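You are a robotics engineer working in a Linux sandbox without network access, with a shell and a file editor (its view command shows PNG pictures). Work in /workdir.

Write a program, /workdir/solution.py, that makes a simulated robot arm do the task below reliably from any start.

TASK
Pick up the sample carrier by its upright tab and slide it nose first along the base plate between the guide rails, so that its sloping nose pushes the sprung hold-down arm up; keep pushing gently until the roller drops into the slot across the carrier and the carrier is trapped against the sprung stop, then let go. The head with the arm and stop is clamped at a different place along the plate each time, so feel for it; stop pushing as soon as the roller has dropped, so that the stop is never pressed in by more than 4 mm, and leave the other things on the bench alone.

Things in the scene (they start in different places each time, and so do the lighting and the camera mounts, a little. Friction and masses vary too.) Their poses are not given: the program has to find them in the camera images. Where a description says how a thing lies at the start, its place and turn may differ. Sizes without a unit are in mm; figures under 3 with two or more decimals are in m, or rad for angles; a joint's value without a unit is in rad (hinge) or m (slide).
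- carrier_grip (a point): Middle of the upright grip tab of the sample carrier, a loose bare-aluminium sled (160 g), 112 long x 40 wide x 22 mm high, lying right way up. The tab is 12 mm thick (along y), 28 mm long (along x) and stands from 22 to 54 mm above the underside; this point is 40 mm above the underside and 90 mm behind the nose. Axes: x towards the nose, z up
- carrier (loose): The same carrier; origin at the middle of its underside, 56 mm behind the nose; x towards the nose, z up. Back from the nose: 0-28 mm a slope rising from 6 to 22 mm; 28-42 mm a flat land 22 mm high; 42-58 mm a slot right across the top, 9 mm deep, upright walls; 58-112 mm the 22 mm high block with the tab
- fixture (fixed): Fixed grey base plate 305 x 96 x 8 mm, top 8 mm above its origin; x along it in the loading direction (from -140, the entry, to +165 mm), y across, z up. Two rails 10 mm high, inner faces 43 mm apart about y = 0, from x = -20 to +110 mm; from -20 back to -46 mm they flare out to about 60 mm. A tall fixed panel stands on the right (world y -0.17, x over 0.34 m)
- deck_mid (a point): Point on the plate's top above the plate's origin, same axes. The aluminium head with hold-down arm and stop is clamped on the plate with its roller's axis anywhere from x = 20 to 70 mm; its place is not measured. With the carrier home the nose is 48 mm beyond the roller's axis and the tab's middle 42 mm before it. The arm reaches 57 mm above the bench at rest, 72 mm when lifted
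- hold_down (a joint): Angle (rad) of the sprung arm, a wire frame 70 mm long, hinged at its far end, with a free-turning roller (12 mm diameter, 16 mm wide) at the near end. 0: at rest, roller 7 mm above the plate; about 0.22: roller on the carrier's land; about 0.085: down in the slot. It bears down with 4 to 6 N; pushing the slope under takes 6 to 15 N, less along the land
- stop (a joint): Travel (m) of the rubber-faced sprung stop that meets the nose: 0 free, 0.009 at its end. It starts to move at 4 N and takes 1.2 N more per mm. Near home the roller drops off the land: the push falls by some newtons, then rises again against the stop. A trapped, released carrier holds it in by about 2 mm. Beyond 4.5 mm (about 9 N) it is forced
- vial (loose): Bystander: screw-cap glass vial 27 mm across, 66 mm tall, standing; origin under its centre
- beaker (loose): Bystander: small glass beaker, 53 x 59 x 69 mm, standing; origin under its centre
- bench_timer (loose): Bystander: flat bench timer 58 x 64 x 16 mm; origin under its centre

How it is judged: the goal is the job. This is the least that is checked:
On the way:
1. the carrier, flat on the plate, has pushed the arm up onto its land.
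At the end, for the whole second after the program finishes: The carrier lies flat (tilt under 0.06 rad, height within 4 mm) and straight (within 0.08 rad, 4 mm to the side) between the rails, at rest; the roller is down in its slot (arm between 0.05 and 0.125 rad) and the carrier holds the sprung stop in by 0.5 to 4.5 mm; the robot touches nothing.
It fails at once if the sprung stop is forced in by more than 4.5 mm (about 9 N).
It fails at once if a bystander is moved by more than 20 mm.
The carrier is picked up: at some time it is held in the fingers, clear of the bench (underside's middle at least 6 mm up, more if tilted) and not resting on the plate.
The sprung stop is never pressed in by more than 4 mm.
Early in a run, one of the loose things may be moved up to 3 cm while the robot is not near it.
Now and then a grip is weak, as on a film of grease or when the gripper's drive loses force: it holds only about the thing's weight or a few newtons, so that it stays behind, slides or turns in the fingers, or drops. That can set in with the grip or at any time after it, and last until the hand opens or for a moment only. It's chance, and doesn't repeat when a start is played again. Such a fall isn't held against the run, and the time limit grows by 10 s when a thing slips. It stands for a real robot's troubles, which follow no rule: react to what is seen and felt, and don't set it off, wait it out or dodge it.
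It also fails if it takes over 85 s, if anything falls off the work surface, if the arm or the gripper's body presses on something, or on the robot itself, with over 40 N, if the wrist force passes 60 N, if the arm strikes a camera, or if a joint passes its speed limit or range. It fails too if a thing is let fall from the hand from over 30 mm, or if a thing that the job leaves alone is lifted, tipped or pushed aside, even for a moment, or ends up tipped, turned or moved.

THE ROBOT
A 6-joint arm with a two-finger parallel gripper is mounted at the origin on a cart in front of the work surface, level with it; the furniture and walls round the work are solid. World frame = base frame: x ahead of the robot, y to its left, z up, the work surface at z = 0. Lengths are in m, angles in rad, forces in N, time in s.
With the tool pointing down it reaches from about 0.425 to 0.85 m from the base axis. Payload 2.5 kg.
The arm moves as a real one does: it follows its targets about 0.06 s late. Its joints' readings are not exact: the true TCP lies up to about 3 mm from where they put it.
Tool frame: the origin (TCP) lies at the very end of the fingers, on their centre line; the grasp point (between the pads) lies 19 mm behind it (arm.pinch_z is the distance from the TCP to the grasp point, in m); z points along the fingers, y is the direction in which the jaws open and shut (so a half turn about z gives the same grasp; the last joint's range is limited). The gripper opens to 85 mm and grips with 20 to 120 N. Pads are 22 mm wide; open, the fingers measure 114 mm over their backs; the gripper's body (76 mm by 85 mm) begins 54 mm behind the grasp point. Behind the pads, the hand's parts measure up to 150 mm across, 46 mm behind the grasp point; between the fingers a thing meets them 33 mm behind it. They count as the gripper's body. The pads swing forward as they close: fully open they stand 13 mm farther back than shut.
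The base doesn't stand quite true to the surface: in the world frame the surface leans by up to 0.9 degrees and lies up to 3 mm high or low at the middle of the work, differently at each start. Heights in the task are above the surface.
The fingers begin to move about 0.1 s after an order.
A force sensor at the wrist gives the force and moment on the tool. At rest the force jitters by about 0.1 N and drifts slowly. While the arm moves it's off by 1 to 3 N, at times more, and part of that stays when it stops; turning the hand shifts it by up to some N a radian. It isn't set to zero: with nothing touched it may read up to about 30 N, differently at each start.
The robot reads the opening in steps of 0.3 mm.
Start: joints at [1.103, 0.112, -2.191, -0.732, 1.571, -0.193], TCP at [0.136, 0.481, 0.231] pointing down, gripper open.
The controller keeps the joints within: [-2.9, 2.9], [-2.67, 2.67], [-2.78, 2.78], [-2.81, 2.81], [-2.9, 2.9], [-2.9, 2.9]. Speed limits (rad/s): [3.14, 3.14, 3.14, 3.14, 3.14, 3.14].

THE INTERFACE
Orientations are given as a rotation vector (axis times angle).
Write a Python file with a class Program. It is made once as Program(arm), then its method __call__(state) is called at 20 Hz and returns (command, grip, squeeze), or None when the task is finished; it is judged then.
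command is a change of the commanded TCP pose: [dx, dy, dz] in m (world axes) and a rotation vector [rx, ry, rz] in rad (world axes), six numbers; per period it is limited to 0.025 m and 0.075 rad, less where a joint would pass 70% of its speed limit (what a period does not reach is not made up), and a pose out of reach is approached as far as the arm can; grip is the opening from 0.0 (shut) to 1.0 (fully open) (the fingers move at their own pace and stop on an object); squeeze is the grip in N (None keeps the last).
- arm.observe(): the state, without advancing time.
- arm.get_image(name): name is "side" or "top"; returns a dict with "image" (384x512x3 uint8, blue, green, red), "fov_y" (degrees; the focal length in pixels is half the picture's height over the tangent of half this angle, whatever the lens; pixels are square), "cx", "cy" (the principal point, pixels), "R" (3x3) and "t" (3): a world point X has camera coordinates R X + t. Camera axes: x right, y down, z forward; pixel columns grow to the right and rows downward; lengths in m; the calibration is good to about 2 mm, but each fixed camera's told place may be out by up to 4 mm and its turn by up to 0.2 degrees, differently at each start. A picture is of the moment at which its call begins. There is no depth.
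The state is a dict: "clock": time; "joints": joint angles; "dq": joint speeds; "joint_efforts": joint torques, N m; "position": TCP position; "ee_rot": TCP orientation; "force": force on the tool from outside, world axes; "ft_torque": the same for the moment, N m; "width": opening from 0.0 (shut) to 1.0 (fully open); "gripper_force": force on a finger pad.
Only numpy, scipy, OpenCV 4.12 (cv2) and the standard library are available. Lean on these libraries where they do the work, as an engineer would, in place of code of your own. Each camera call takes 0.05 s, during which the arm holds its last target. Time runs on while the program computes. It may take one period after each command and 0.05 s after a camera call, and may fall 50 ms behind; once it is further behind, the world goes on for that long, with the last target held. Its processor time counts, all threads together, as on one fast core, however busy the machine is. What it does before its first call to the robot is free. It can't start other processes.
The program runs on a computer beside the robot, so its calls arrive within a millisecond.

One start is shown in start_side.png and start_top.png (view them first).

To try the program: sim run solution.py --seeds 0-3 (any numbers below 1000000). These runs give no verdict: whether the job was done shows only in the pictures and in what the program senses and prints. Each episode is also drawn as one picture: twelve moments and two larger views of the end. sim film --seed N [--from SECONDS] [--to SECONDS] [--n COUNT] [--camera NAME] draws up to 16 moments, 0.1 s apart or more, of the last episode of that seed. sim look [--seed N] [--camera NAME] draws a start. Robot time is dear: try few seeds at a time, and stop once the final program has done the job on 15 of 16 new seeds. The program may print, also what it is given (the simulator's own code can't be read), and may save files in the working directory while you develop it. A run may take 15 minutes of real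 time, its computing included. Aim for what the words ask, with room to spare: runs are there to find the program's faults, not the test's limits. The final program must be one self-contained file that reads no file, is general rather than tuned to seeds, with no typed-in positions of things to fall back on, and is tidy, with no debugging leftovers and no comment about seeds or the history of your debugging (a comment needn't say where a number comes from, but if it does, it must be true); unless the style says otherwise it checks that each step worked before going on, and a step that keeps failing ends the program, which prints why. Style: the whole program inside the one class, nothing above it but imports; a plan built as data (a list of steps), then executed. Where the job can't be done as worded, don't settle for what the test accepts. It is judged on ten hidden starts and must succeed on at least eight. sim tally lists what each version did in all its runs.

View /workdir/start_side.png

View /workdir/start_top.png

```bash
cd /workdir; ls -la; sim --help; nproc; python3 -c "import cv2,scipy,numpy;print(cv2.__version__,scipy.__version__,numpy.__version__)"
```

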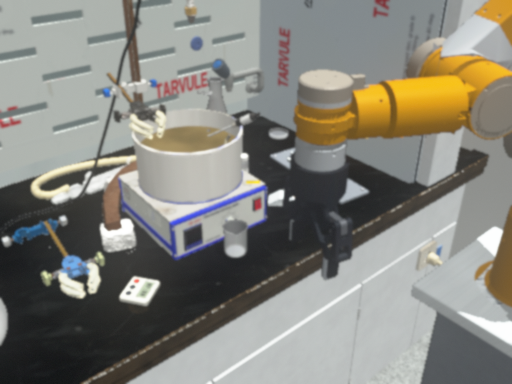

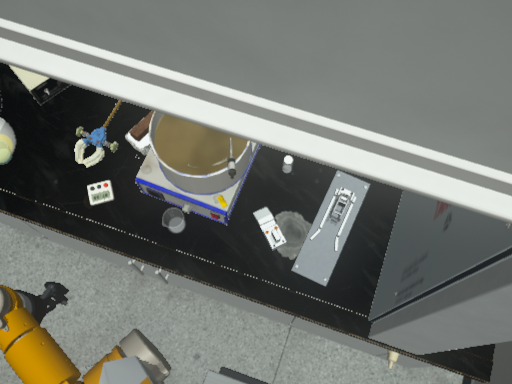

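```text
total 492
drwxr-xr-x  3 agent agent   4096 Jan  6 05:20 .
drwxr-xr-x 23 root  root    4096 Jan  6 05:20 ..
drwxr-xr-x  2 agent agent   4096 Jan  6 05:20 pics
-rw-r--r--  1 agent agent 248687 Jan  1  1970 start_side.png
-rw-r--r--  1 agent agent 238604 Jan  1  1970 start_top.png
usage: sim [-h] {run,look,film,tally} ...

positional arguments:
  {run,look,film,tally}

options:
  -h, --help            show this help message and exit
4
4.12.0 1.16.1 2.3.5
```

```bash
cd /workdir; sim run --help; sim look --help; sim film --help; for s in 0 1 2 3; do sim look --seed $s; done; ls pics
python3 -c "
import cv2
i=cv2.imread('start_top.png');cv2.imwrite('z.png',cv2.resize(i[140:300,230:400],None,fx=6,fy=6,interpolation=cv2.INTER_CUBIC))"
```

View /workdir/z.png

```text
usage: sim run [-h] [--seeds SEEDS] [--film] program

positional arguments:
  program

options:
  -h, --help     show this help message and exit
  --seeds SEEDS
  --film
usage: sim look [-h] [--seed SEED] [--camera CAMERA]

options:
  -h, --help       show this help message and exit
  --seed SEED
  --camera CAMERA
usage: sim film [-h] [--seed SEED] [--from START] [--to STOP] [--n N]
                [--camera CAMERA]

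options:
  -h, --help       show this help message and exit
  --seed SEED
  --from START
  --to STOP
  --n N
  --camera CAMERA
picture: /workdir/pics/look_1.png
picture: /workdir/pics/look_2.png
picture: /workdir/pics/look_3.png
picture: /workdir/pics/look_4.png
look_1.png
look_2.png
look_3.png
look_4.png
```

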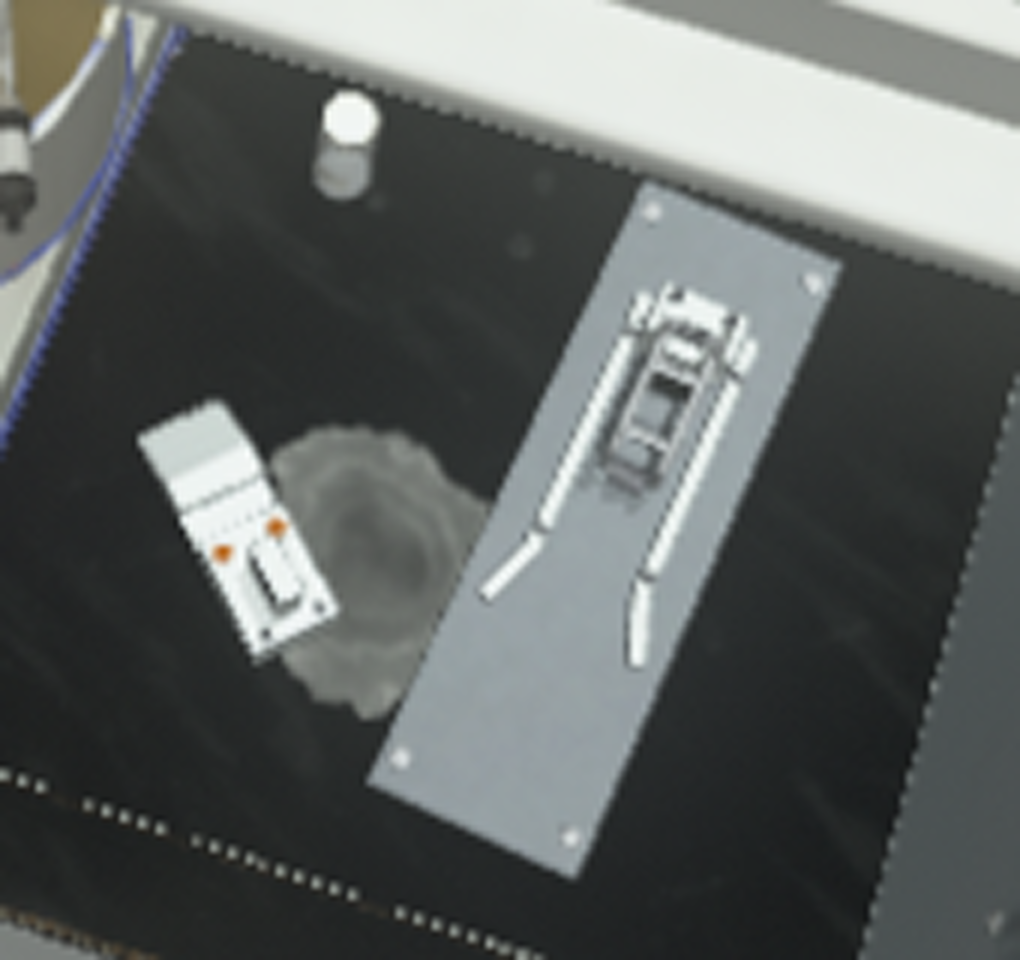

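View /workdir/pics/look_1.png

View /workdir/pics/look_2.png

View /workdir/pics/look_3.png

View /workdir/pics/look_4.png

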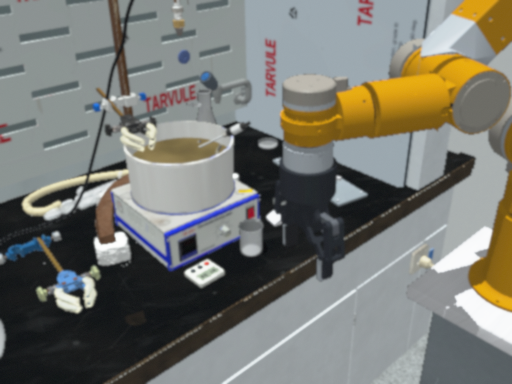

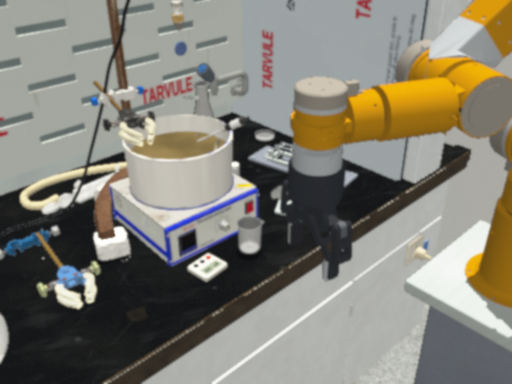

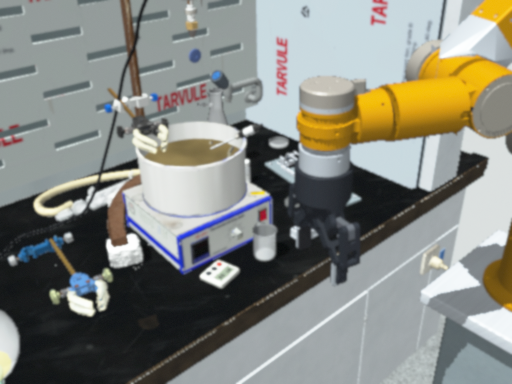

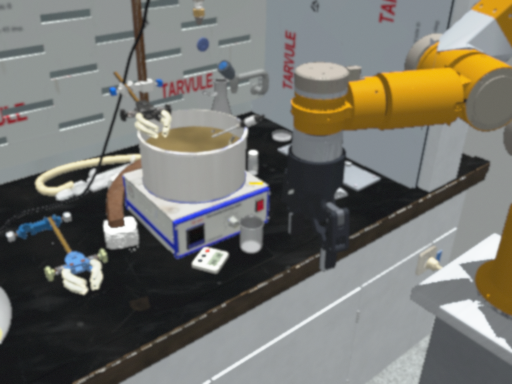

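```bash
cd /workdir; mkdir -p d; cat > snap.py <<'E'
import numpy as np, pickle, os
class Program:
    def __init__(s, arm): s.arm=arm
    def __call__(s, st):
        d={n:s.arm.get_image(n) for n in('top','side')}; d['st']=st
        k=0
        while True:
            try:
                f=open(f'/workdir/d/s{k}.pkl','xb');break
            except FileExistsError: k+=1
        pickle.dump(d,f);f.close()
        print(k,{a:np.round(b,3) for a,b in st.items()},s.arm.pinch_z)
        for n in('top','side'):
            c=d[n];R=np.array(c['R']);print(n,c['fov_y'],c['cx'],c['cy'],-R.T@c['t'],R[2],list(c))
        return None
E
time sim run snap.py --seeds 0-11; ls d
```

```text
seed 0: ran (1.4 s)
  peaks (forces smoothed over 0.04 s; joint_speed as a share of its limit): {'wrist_N': 0.32, 'joint_speed': 0.0}
  printed:
    2 {'clock': np.float64(0.0), 'joints': array([ 1.102,  0.117, -2.198, -0.727,  1.571, -0.193]), 'dq': array([ 0.001, -0.005,  0.006, -0.005, -0.001,  0.   ]), 'joint_efforts': array([-4.5000e-02, -2.5960e+01,  1.9791e+01, -5.7980e+00, -1.8000e-02,
            2.5000e-02]), 'position': array([0.134, 0.477, 0.225]), 'ee_rot': array([ 2.5  ,  1.891, -0.024]), 'force': array([  3.356,   6.202, -10.373]), 'ft_torque': array([ 0.164, -0.202, -0.066]), 'gripper_force': np.float64(0.0), 'width': np.float64(1.0)} 0.0187
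    top 40.34316335278553 251.75377825814542 194.15112447854818 [0.18241471 0.06484405 1.29640387] [ 0.31979416  0.10584669 -0.94155625] ['image', 'fov_y', 'cx', 'cy', 'R', 't']
    side 39.19994352142547 255.75594472587076 185.29047310949818 [-0.28350863  0.94938036  0.71007405] [ 0.65050011 -0.58142293 -0.48866858] ['image', 'fov_y', 'cx', 'cy', 'R', 't']
seed 1: ran (1.4 s)
  peaks (forces smoothed over 0.04 s; joint_speed as a share of its limit): {'wrist_N': 0.31, 'joint_speed': 0.0}
  printed:
    0 {'clock': np.float64(0.0), 'joints': array([ 1.103,  0.116, -2.198, -0.727,  1.571, -0.192]), 'dq': array([-0.   , -0.004,  0.005, -0.005,  0.002,  0.001]), 'joint_efforts': array([ -0.431, -25.632,  20.005,  -5.806,   0.041,   0.059]), 'position': array([0.134, 0.477, 0.225]), 'ee_rot': array([ 2.5  ,  1.891, -0.024]), 'force': array([ 0.855, -6.09 , -2.68 ]), 'ft_torque': array([-0.057,  0.028, -0.061]), 'gripper_force': np.float64(0.0), 'width': np.float64(1.0)} 0.0187
    top 40.34316335278553 251.75377825814542 194.15112447854818 [0.20040218 0.06528868 1.29665821] [ 0.28524633  0.0918     -0.95404785] ['image', 'fov_y', 'cx', 'cy', 'R', 't']
    side 39.19994352142547 255.75594472587076 185.29047310949818 [-0.2571092   0.96107943  0.73359882] [ 0.62396525 -0.59044085 -0.51190523] ['image', 'fov_y', 'cx', 'cy', 'R', 't']
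seed 2: ran (1.4 s)
  peaks (forces smoothed over 0.04 s; joint_speed as a share of its limit): {'wrist_N': 0.02, 'joint_speed': 0.0}
  printed:
    1 {'clock': np.float64(0.0), 'joints': array([ 1.102,  0.112, -2.191, -0.727,  1.571, -0.192]), 'dq': array([-0.   , -0.001,  0.001,  0.   ,  0.001, -0.001]), 'joint_efforts': array([ 1.1500e-01, -3.0866e+01,  2.2253e+01, -5.9010e+00, -1.4000e-02,
           -4.5000e-02]), 'position': array([0.136, 0.48 , 0.23 ]), 'ee_rot': array([ 2.504,  1.894, -0.007]), 'force': array([-0.253, -2.175, -8.949]), 'ft_torque': array([ 0.068,  0.127, -0.031]), 'gripper_force': np.float64(0.0), 'width': np.float64(1.0)} 0.0187
    top 40.34316335278553 251.75377825814542 194.15112447854818 [0.16537119 0.04395385 1.31519583] [ 0.31459626  0.11030469 -0.94279482] ['image', 'fov_y', 'cx', 'cy', 'R', 't']
    side 39.19994352142547 255.75594472587076 185.29047310949818 [-0.26354119  0.94669387  0.72355493] [ 0.65830152 -0.56482306 -0.4976083 ] ['image', 'fov_y', 'cx', 'cy', 'R', 't']
seed 3: ran (1.4 s)
  peaks (forces smoothed over 0.04 s; joint_speed as a share of its limit): {'wrist_N': 0.3, 'joint_speed': 0.0}
  printed:
    3 {'clock': np.float64(0.0), 'joints': array([ 1.102,  0.117, -2.198, -0.727,  1.571, -0.193]), 'dq': array([-0.001, -0.003,  0.007, -0.004, -0.   , -0.001]), 'joint_efforts': array([ 4.0700e-01, -2.6291e+01,  1.9674e+01, -5.7220e+00,  3.1000e-02,
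           -9.0000e-03]), 'position': array([0.134, 0.477, 0.225]), 'ee_rot': array([ 2.5  ,  1.89 , -0.024]), 'force': array([2.981, 0.111, 0.519]), 'ft_torque': array([-0.006, -0.039, -0.013]), 'gripper_force': np.float64(0.0), 'width': np.float64(1.0)} 0.0187
    top 40.34316335278553 251.75377825814542 194.15112447854818 [0.16483709 0.05145367 1.30451803] [ 0.31645786  0.10797609 -0.94244129] ['image', 'fov_y', 'cx', 'cy', 'R', 't']
    side 39.19994352142547 255.75594472587076 185.29047310949818 [-0.2945787   0.94778725  0.70262206] [ 0.6658657  -0.56183684 -0.49087904] ['image', 'fov_y', 'cx', 'cy', 'R', 't']
seed 4: ran (1.4 s)
  peaks (forces smoothed over 0.04 s; joint_speed as a share of its limit): {'wrist_N': 0.02, 'joint_speed': 0.0}
  printed:
    4 {'clock': np.float64(0.0), 'joints': array([ 1.103,  0.112, -2.191, -0.727,  1.571, -0.193]), 'dq': array([-0.   ,  0.   ,  0.   , -0.001, -0.001,  0.   ]), 'joint_efforts': array([ -0.213, -30.401,  22.481,  -5.896,  -0.071,  -0.034]), 'position': array([0.136, 0.48 , 0.23 ]), 'ee_rot': array([ 2.504,  1.894, -0.007]), 'force': array([-7.56 , -0.744, -2.222]), 'ft_torque': array([ 0.004,  0.235, -0.069]), 'gripper_force': np.float64(0.0), 'width': np.float64(1.0)} 0.0187
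    top 40.34316335278553 251.75377825814542 194.15112447854818 [0.19749579 0.06614266 1.29602927] [ 0.31321964  0.08754867 -0.94563666] ['image', 'fov_y', 'cx', 'cy', 'R', 't']
    side 39.19994352142547 255.75594472587076 185.29047310949818 [-0.27062476  0.96436912  0.73282665] [ 0.64591819 -0.58526048 -0.4901631 ] ['image', 'fov_y', 'cx', 'cy', 'R', 't']
seed 5: ran (1.4 s)
  peaks (forces smoothed over 0.04 s; joint_speed as a share of its limit): {'wrist_N': 0.03, 'joint_speed': 0.0}
  printed:
    6 {'clock': np.float64(0.0), 'joints': array([ 1.103,  0.117, -2.191, -0.727,  1.571, -0.193]), 'dq': array([ 0.   ,  0.002, -0.   , -0.001,  0.   , -0.   ]), 'joint_efforts': array([  0.027, -26.569,  22.091,  -5.809,  -0.087,   0.029]), 'position': array([0.135, 0.48 , 0.228]), 'ee_rot': array([ 2.502,  1.892, -0.014]), 'force': array([ 1.316, -7.257, -1.456]), 'ft_torque': array([-0.441, -0.142,  0.295]), 'gripper_force': np.float64(0.0), 'width': np.float64(1.0)} 0.0187
    top 40.34316335278553 251.75377825814542 194.15112447854818 [0.16026803 0.04629045 1.31613646] [ 0.32502534  0.10693663 -0.93963987] ['image', 'fov_y', 'cx', 'cy', 'R', 't']
    side 39.19994352142547 255.75594472587076 185.29047310949818 [-0.25391107  0.94129464  0.7176451 ] [ 0.64573015 -0.56653355 -0.51192998] ['image', 'fov_y', 'cx', 'cy', 'R', 't']
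seed 6: ran (1.4 s)
  peaks (forces smoothed over 0.04 s; joint_speed as a share of its limit): {'wrist_N': 0.32, 'joint_speed': 0.0}
  printed:
    5 {'clock': np.float64(0.0), 'joints': array([ 1.103,  0.117, -2.198, -0.727,  1.571, -0.192]), 'dq': array([-0.001, -0.003,  0.007, -0.007, -0.001,  0.   ]), 'joint_efforts': array([ -0.287, -25.858,  19.915,  -5.728,   0.042,   0.028]), 'position': array([0.134, 0.477, 0.225]), 'ee_rot': array([ 2.5  ,  1.891, -0.024]), 'force': array([-3.135,  8.333,  0.907]), 'ft_torque': array([0.218, 0.062, 0.089]), 'gripper_force': np.float64(0.0), 'width': np.float64(1.0)} 0.0187
    top 40.34316335278553 251.75377825814542 194.15112447854818 [0.18269302 0.04059934 1.32456054] [ 0.29682851  0.10597555 -0.94903215] ['image', 'fov_y', 'cx', 'cy', 'R', 't']
    side 39.19994352142547 255.75594472587076 185.29047310949818 [-0.27220594  0.94643696  0.73710297] [ 0.64885242 -0.56079222 -0.51429819] ['image', 'fov_y', 'cx', 'cy', 'R', 't']
seed 7: ran (1.4 s)
  peaks (forces smoothed over 0.04 s; joint_speed as a share of its limit): {'wrist_N': 0.04, 'joint_speed': 0.0}
  printed:
    7 {'clock': np.float64(0.0), 'joints': array([ 1.102,  0.117, -2.191, -0.727,  1.571, -0.193]), 'dq': array([-0.001,  0.   ,  0.001,  0.   ,  0.002, -0.001]), 'joint_efforts': array([  0.224, -26.471,  22.074,  -5.715,  -0.055,  -0.088]), 'position': array([0.135, 0.48 , 0.228]), 'ee_rot': array([ 2.502,  1.892, -0.014]), 'force': array([ 1.767, -5.837,  0.617]), 'ft_torque': array([-0.115, -0.042, -0.   ]), 'gripper_force': np.float64(0.0), 'width': np.float64(1.0)} 0.0187
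    top 40.34316335278553 251.75377825814542 194.15112447854818 [0.17710745 0.05853778 1.28494418] [ 0.3115886   0.0865482  -0.94626738] ['image', 'fov_y', 'cx', 'cy', 'R', 't']
    side 39.19994352142547 255.75594472587076 185.29047310949818 [-0.28629846  0.92666949  0.69811593] [ 0.66627096 -0.56762691 -0.48361421] ['image', 'fov_y', 'cx', 'cy', 'R', 't']
seed 8: ran (1.4 s)
  peaks (forces smoothed over 0.04 s; joint_speed as a share of its limit): {'wrist_N': 0.06, 'joint_speed': 0.0}
  printed:
    8 {'clock': np.float64(0.0), 'joints': array([ 1.103,  0.116, -2.191, -0.727,  1.571, -0.192]), 'dq': array([-0.001,  0.001,  0.   ,  0.001,  0.   ,  0.001]), 'joint_efforts': array([-1.2500e-01, -2.6069e+01,  2.2279e+01, -5.7400e+00, -7.6000e-02,
           -2.2000e-02]), 'position': array([0.135, 0.48 , 0.228]), 'ee_rot': array([ 2.502,  1.892, -0.014]), 'force': array([-0.187,  0.144,  5.338]), 'ft_torque': array([-0.07 ,  0.077, -0.001]), 'gripper_force': np.float64(0.0), 'width': np.float64(1.0)} 0.0187
    top 40.34316335278553 251.75377825814542 194.15112447854818 [0.16565092 0.07231116 1.31065306] [ 0.32375153  0.08337342 -0.94246157] ['image', 'fov_y', 'cx', 'cy', 'R', 't']
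    side 39.19994352142547 255.75594472587076 185.29047310949818 [-0.25088868  0.96538379  0.71957685] [ 0.63965116 -0.58216917 -0.50192176] ['image', 'fov_y', 'cx', 'cy', 'R', 't']
seed 9: ran (1.4 s)
  peaks (forces smoothed over 0.04 s; joint_speed as a share of its limit): {'wrist_N': 0.32, 'joint_speed': 0.0}
  printed:
    9 {'clock': np.float64(0.0), 'joints': array([ 1.103,  0.116, -2.198, -0.727,  1.571, -0.192]), 'dq': array([-0.001, -0.005,  0.007, -0.005,  0.001, -0.001]), 'joint_efforts': array([ -0.29 , -25.615,  20.016,  -5.852,  -0.08 ,   0.083]), 'position': array([0.134, 0.477, 0.225]), 'ee_rot': array([ 2.5  ,  1.891, -0.024]), 'force': array([-3.211, -2.134, -4.448]), 'ft_torque': array([ 0.063, -0.101, -0.004]), 'gripper_force': np.float64(0.0), 'width': np.float64(1.0)} 0.0187
    top 40.34316335278553 251.75377825814542 194.15112447854818 [0.16951286 0.06441684 1.31885686] [ 0.31805666  0.10732663 -0.94197715] ['image', 'fov_y', 'cx', 'cy', 'R', 't']
    side 39.19994352142547 255.75594472587076 185.29047310949818 [-0.25738665  0.93870691  0.71222426] [ 0.65532504 -0.56130645 -0.50545442] ['image', 'fov_y', 'cx', 'cy', 'R', 't']
seed 10: ran (1.4 s)
  peaks (forces smoothed over 0.04 s; joint_speed as a share of its limit): {'wrist_N': 0.04, 'joint_speed': 0.0}
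  printed:
    10 {'clock': np.float64(0.0), 'joints': array([ 1.103,  0.112, -2.198, -0.727,  1.571, -0.193]), 'dq': array([ 0.001,  0.   ,  0.001, -0.001,  0.001, -0.   ]), 'joint_efforts': array([-2.9300e-01, -3.0556e+01,  1.9649e+01, -5.7650e+00,  6.1000e-02,
            3.0000e-03]), 'position': array([0.134, 0.477, 0.227]), 'ee_rot': array([ 2.502,  1.892, -0.016]), 'force': array([ 2.205, 10.852,  6.324]), 'ft_torque': array([-0.421, -0.072,  0.284]), 'gripper_force': np.float64(0.0), 'width': np.float64(1.0)} 0.0187
    top 40.34316335278553 251.75377825814542 194.15112447854818 [0.18586392 0.0532062  1.32667203] [ 0.30345372  0.08947123 -0.94863625] ['image', 'fov_y', 'cx', 'cy', 'R', 't']
    side 39.19994352142547 255.75594472587076 185.29047310949818 [-0.26171421  0.96978722  0.71403839] [ 0.64126826 -0.58629163 -0.49501227] ['image', 'fov_y', 'cx', 'cy', 'R', 't']
seed 11: ran (1.4 s)
  peaks (forces smoothed over 0.04 s; joint_speed as a share of its limit): {'wrist_N': 0.03, 'joint_speed': 0.0}
  printed:
    11 {'clock': np.float64(0.0), 'joints': array([ 1.102,  0.117, -2.191, -0.727,  1.571, -0.192]), 'dq': array([ 0.001, -0.   , -0.001, -0.002, -0.   , -0.   ]), 'joint_efforts': array([ 1.5300e-01, -2.6096e+01,  2.2261e+01, -5.7420e+00,  2.6000e-02,
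           -1.3300e-01]), 'position': array([0.135, 0.48 , 0.228]), 'ee_rot': array([ 2.502,  1.892, -0.014]), 'force': array([-4.9  ,  3.196, -3.834]), 'ft_torque': array([-0.047, -0.033,  0.041]), 'gripper_force': np.float64(0.0), 'width': np.float64(1.0)} 0.0187
    top 40.34316335278553 251.75377825814542 194.15112447854818 [0.15439946 0.06815948 1.2842096 ] [ 0.34016199  0.09518939 -0.93553664] ['image', 'fov_y', 'cx', 'cy', 'R', 't']
    side 39.19994352142547 255.75594472587076 185.29047310949818 [-0.28320723  0.95620918  0.69209165] [ 0.66878082 -0.5713322  -0.47572233] ['image', 'fov_y', 'cx', 'cy', 'R', 't']
12 run
s0.pkl
s1.pkl
s10.pkl
s11.pkl
s2.pkl
s3.pkl
s4.pkl
s5.pkl
s6.pkl
s7.pkl
s8.pkl
s9.pkl

real	0m13.042s
user	0m0.039s
sys	0m0.000s
```

```bash
cd /workdir; cat > ortho.py <<'E'
import numpy as np,cv2,pickle
def proj(c,X):
    f=192/np.tan(np.radians(c['fov_y'])/2);P=X@np.array(c['R']).T+c['t']
    return P[...,:2]/P[...,2:]*f+[c['cx'],c['cy']]
def ortho(c,z,x0=.3,x1=.85,y0=-.2,y1=.3,r=.001):
    x,y=np.meshgrid(np.arange(x1,x0,-r),np.arange(y1,y0,-r),indexing='ij')
    uv=proj(c,np.stack([x,y,0*x+z],-1)).astype('f4')
    return cv2.remap(c['image'],uv[...,0],uv[...,1],cv2.INTER_CUBIC)
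if __name__=='__main__':
    L=[ortho(pickle.load(open(f'd/s{k}.pkl','rb'))['top'],.01) for k in range(12)]
    cv2.imwrite('z.png',np.vstack([np.hstack(L[i*4:i*4+4]) for i in range(3)]))
E
python3 ortho.py
```

View /workdir/z.png

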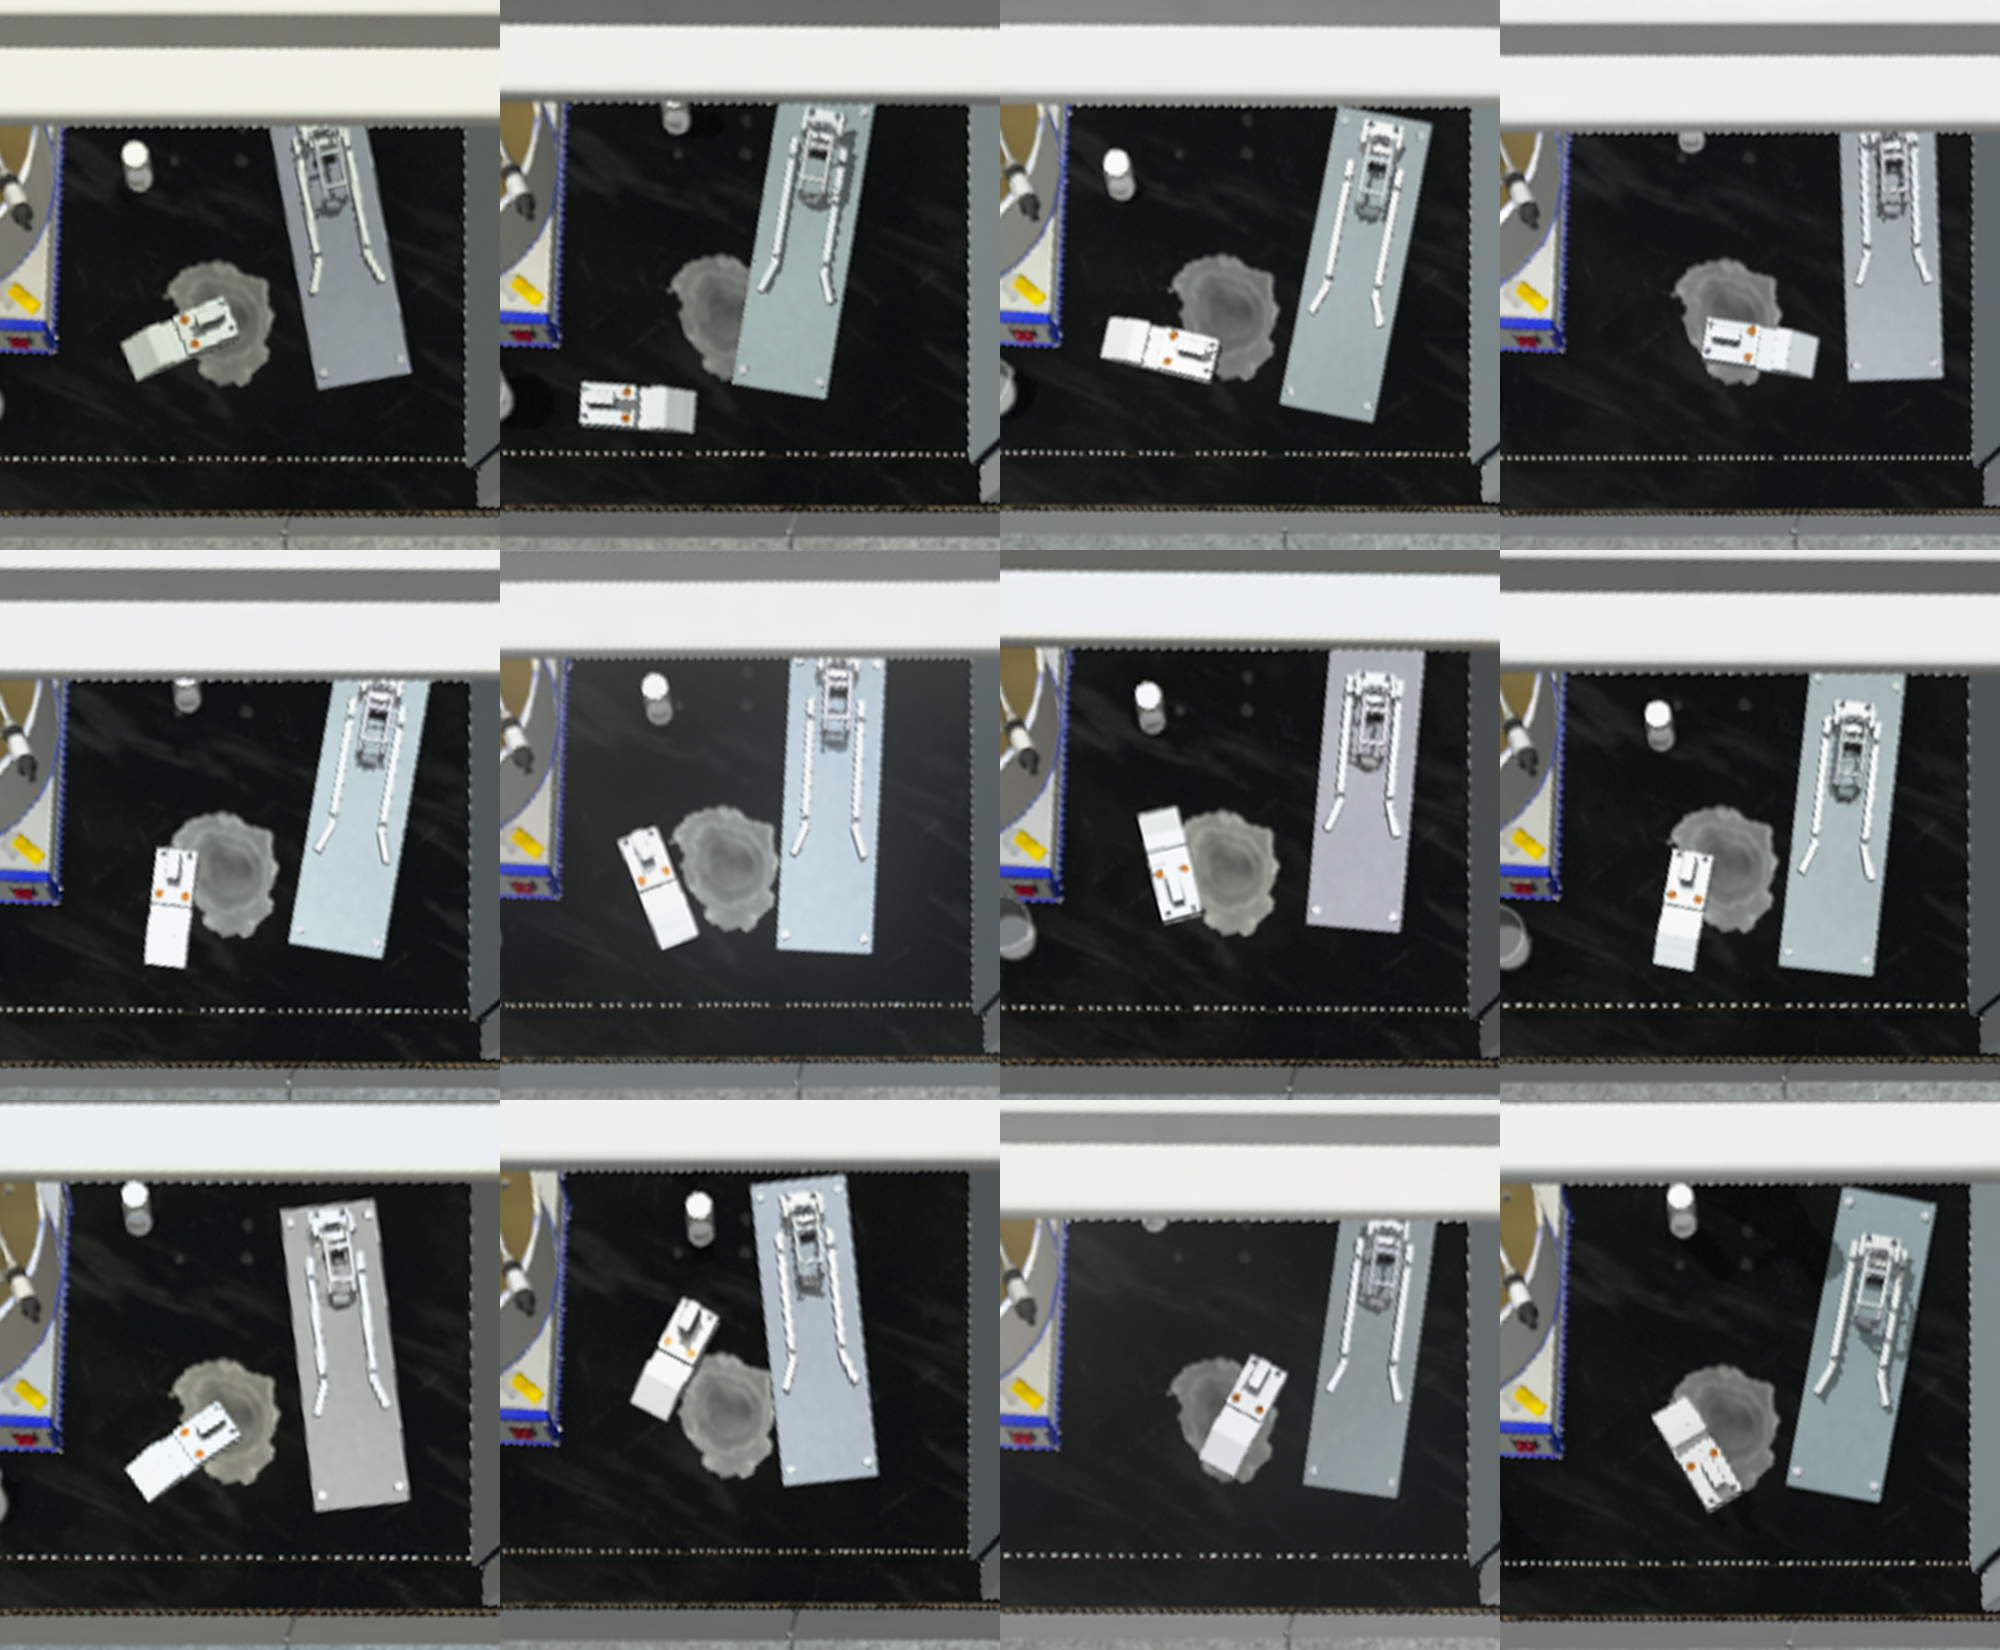

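```bash
cd /workdir; cat > per.py <<'E'
import numpy as np,cv2,pickle,time
from scipy import ndimage, optimize
from ortho import proj,ortho
def local(c,pose,z,xr,yr,r):
    x,y=np.meshgrid(np.arange(xr[1],xr[0],-r),np.arange(yr[1],yr[0],-r),indexing='ij')
    cs,sn=np.cos(pose[2]),np.sin(pose[2])
    uv=proj(c,np.stack([pose[0]+cs*x-sn*y,pose[1]+sn*x+cs*y,0*x+z],-1)).astype('f4')
    return cv2.remap(c['image'],uv[...,0],uv[...,1],cv2.INTER_CUBIC)
def dots(c):
    o=ortho(c,.022,y1=.23,x1=.72).astype('f4')
    s=cv2.GaussianBlur(np.minimum(o[...,2]-o[...,0],3*(o[...,2]-o[...,1])),(0,0),1.5)
    l,n=ndimage.label(s>35)
    cm=np.array(ndimage.center_of_mass(s-35,l,range(1,n+1)))
    return np.c_[.72-cm[:,0]*.001,.23-cm[:,1]*.001],ndimage.maximum(s,l,range(1,n+1))
if __name__=='__main__':
    L=[]
    for k in range(12):
        c=pickle.load(open(f'd/s{k}.pkl','rb'))['top']
        d,m=dots(c);print(k,d.round(4).tolist(),m,np.linalg.norm(d[0]-d[1]))
        v=d[0]-d[1];a=np.arctan2(v[1],v[0])+np.pi/2;p=d[:2].mean(0)
        i=local(c,[*p,a],.022,(-.08,.08),(-.04,.04),.00025)
        if i[50:90,130:190].mean()<i[-90:-50,130:190].mean(): i=i[::-1,::-1]
        L.append(i)
    cv2.imwrite('z.png',np.vstack([np.hstack(L[i*6:i*6+6]) for i in range(2)]))
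E
python3 per.py
```

View /workdir/z.png

```text
0 [[0.5278, 0.1156], [0.5039, 0.1052], [0.336, -0.134], [0.336, -0.151]] [135.4067   140.88814   35.19341   35.427837] 0.026027455044136786
1 [[0.4561, 0.1723], [0.4301, 0.1736]] [124.27053 132.37997] 0.0260021374389323
2 [[0.5119, 0.1268], [0.4864, 0.1326]] [123.50115  120.097694] 0.02616947977809736
3 [[0.5166, 0.0488], [0.4904, 0.0527]] [133.83446 129.52092] 0.026457299691097252
4 [[0.5044, 0.1408], [0.5013, 0.1148]] [156.30197 157.65286] 0.02615104080192252
5 [[0.5269, 0.1338], [0.517, 0.1579]] [136.52602 136.87897] 0.02608859423065221
6 [[0.5287, 0.1154], [0.5232, 0.1405]] [140.11377 136.39865] 0.02569264322092577
7 [[0.5028, 0.1279], [0.498, 0.1022]] [141.34413 146.46889] 0.026115219534275674
8 [[0.5152, 0.1157], [0.4939, 0.1009], [0.338, -0.1294]] [165.53128  169.7075    36.014145] 0.025875054919906517
9 [[0.6057, 0.1322], [0.5936, 0.1092]] [124.46237 124.17757] 0.02598349529476461
10 [[0.5499, 0.064], [0.5379, 0.0409]] [106.96488 112.10274] 0.026001364568769406
11 [[0.4944, 0.0864], [0.481, 0.1092]] [137.63156 139.6698 ] 0.026389515027006597
```

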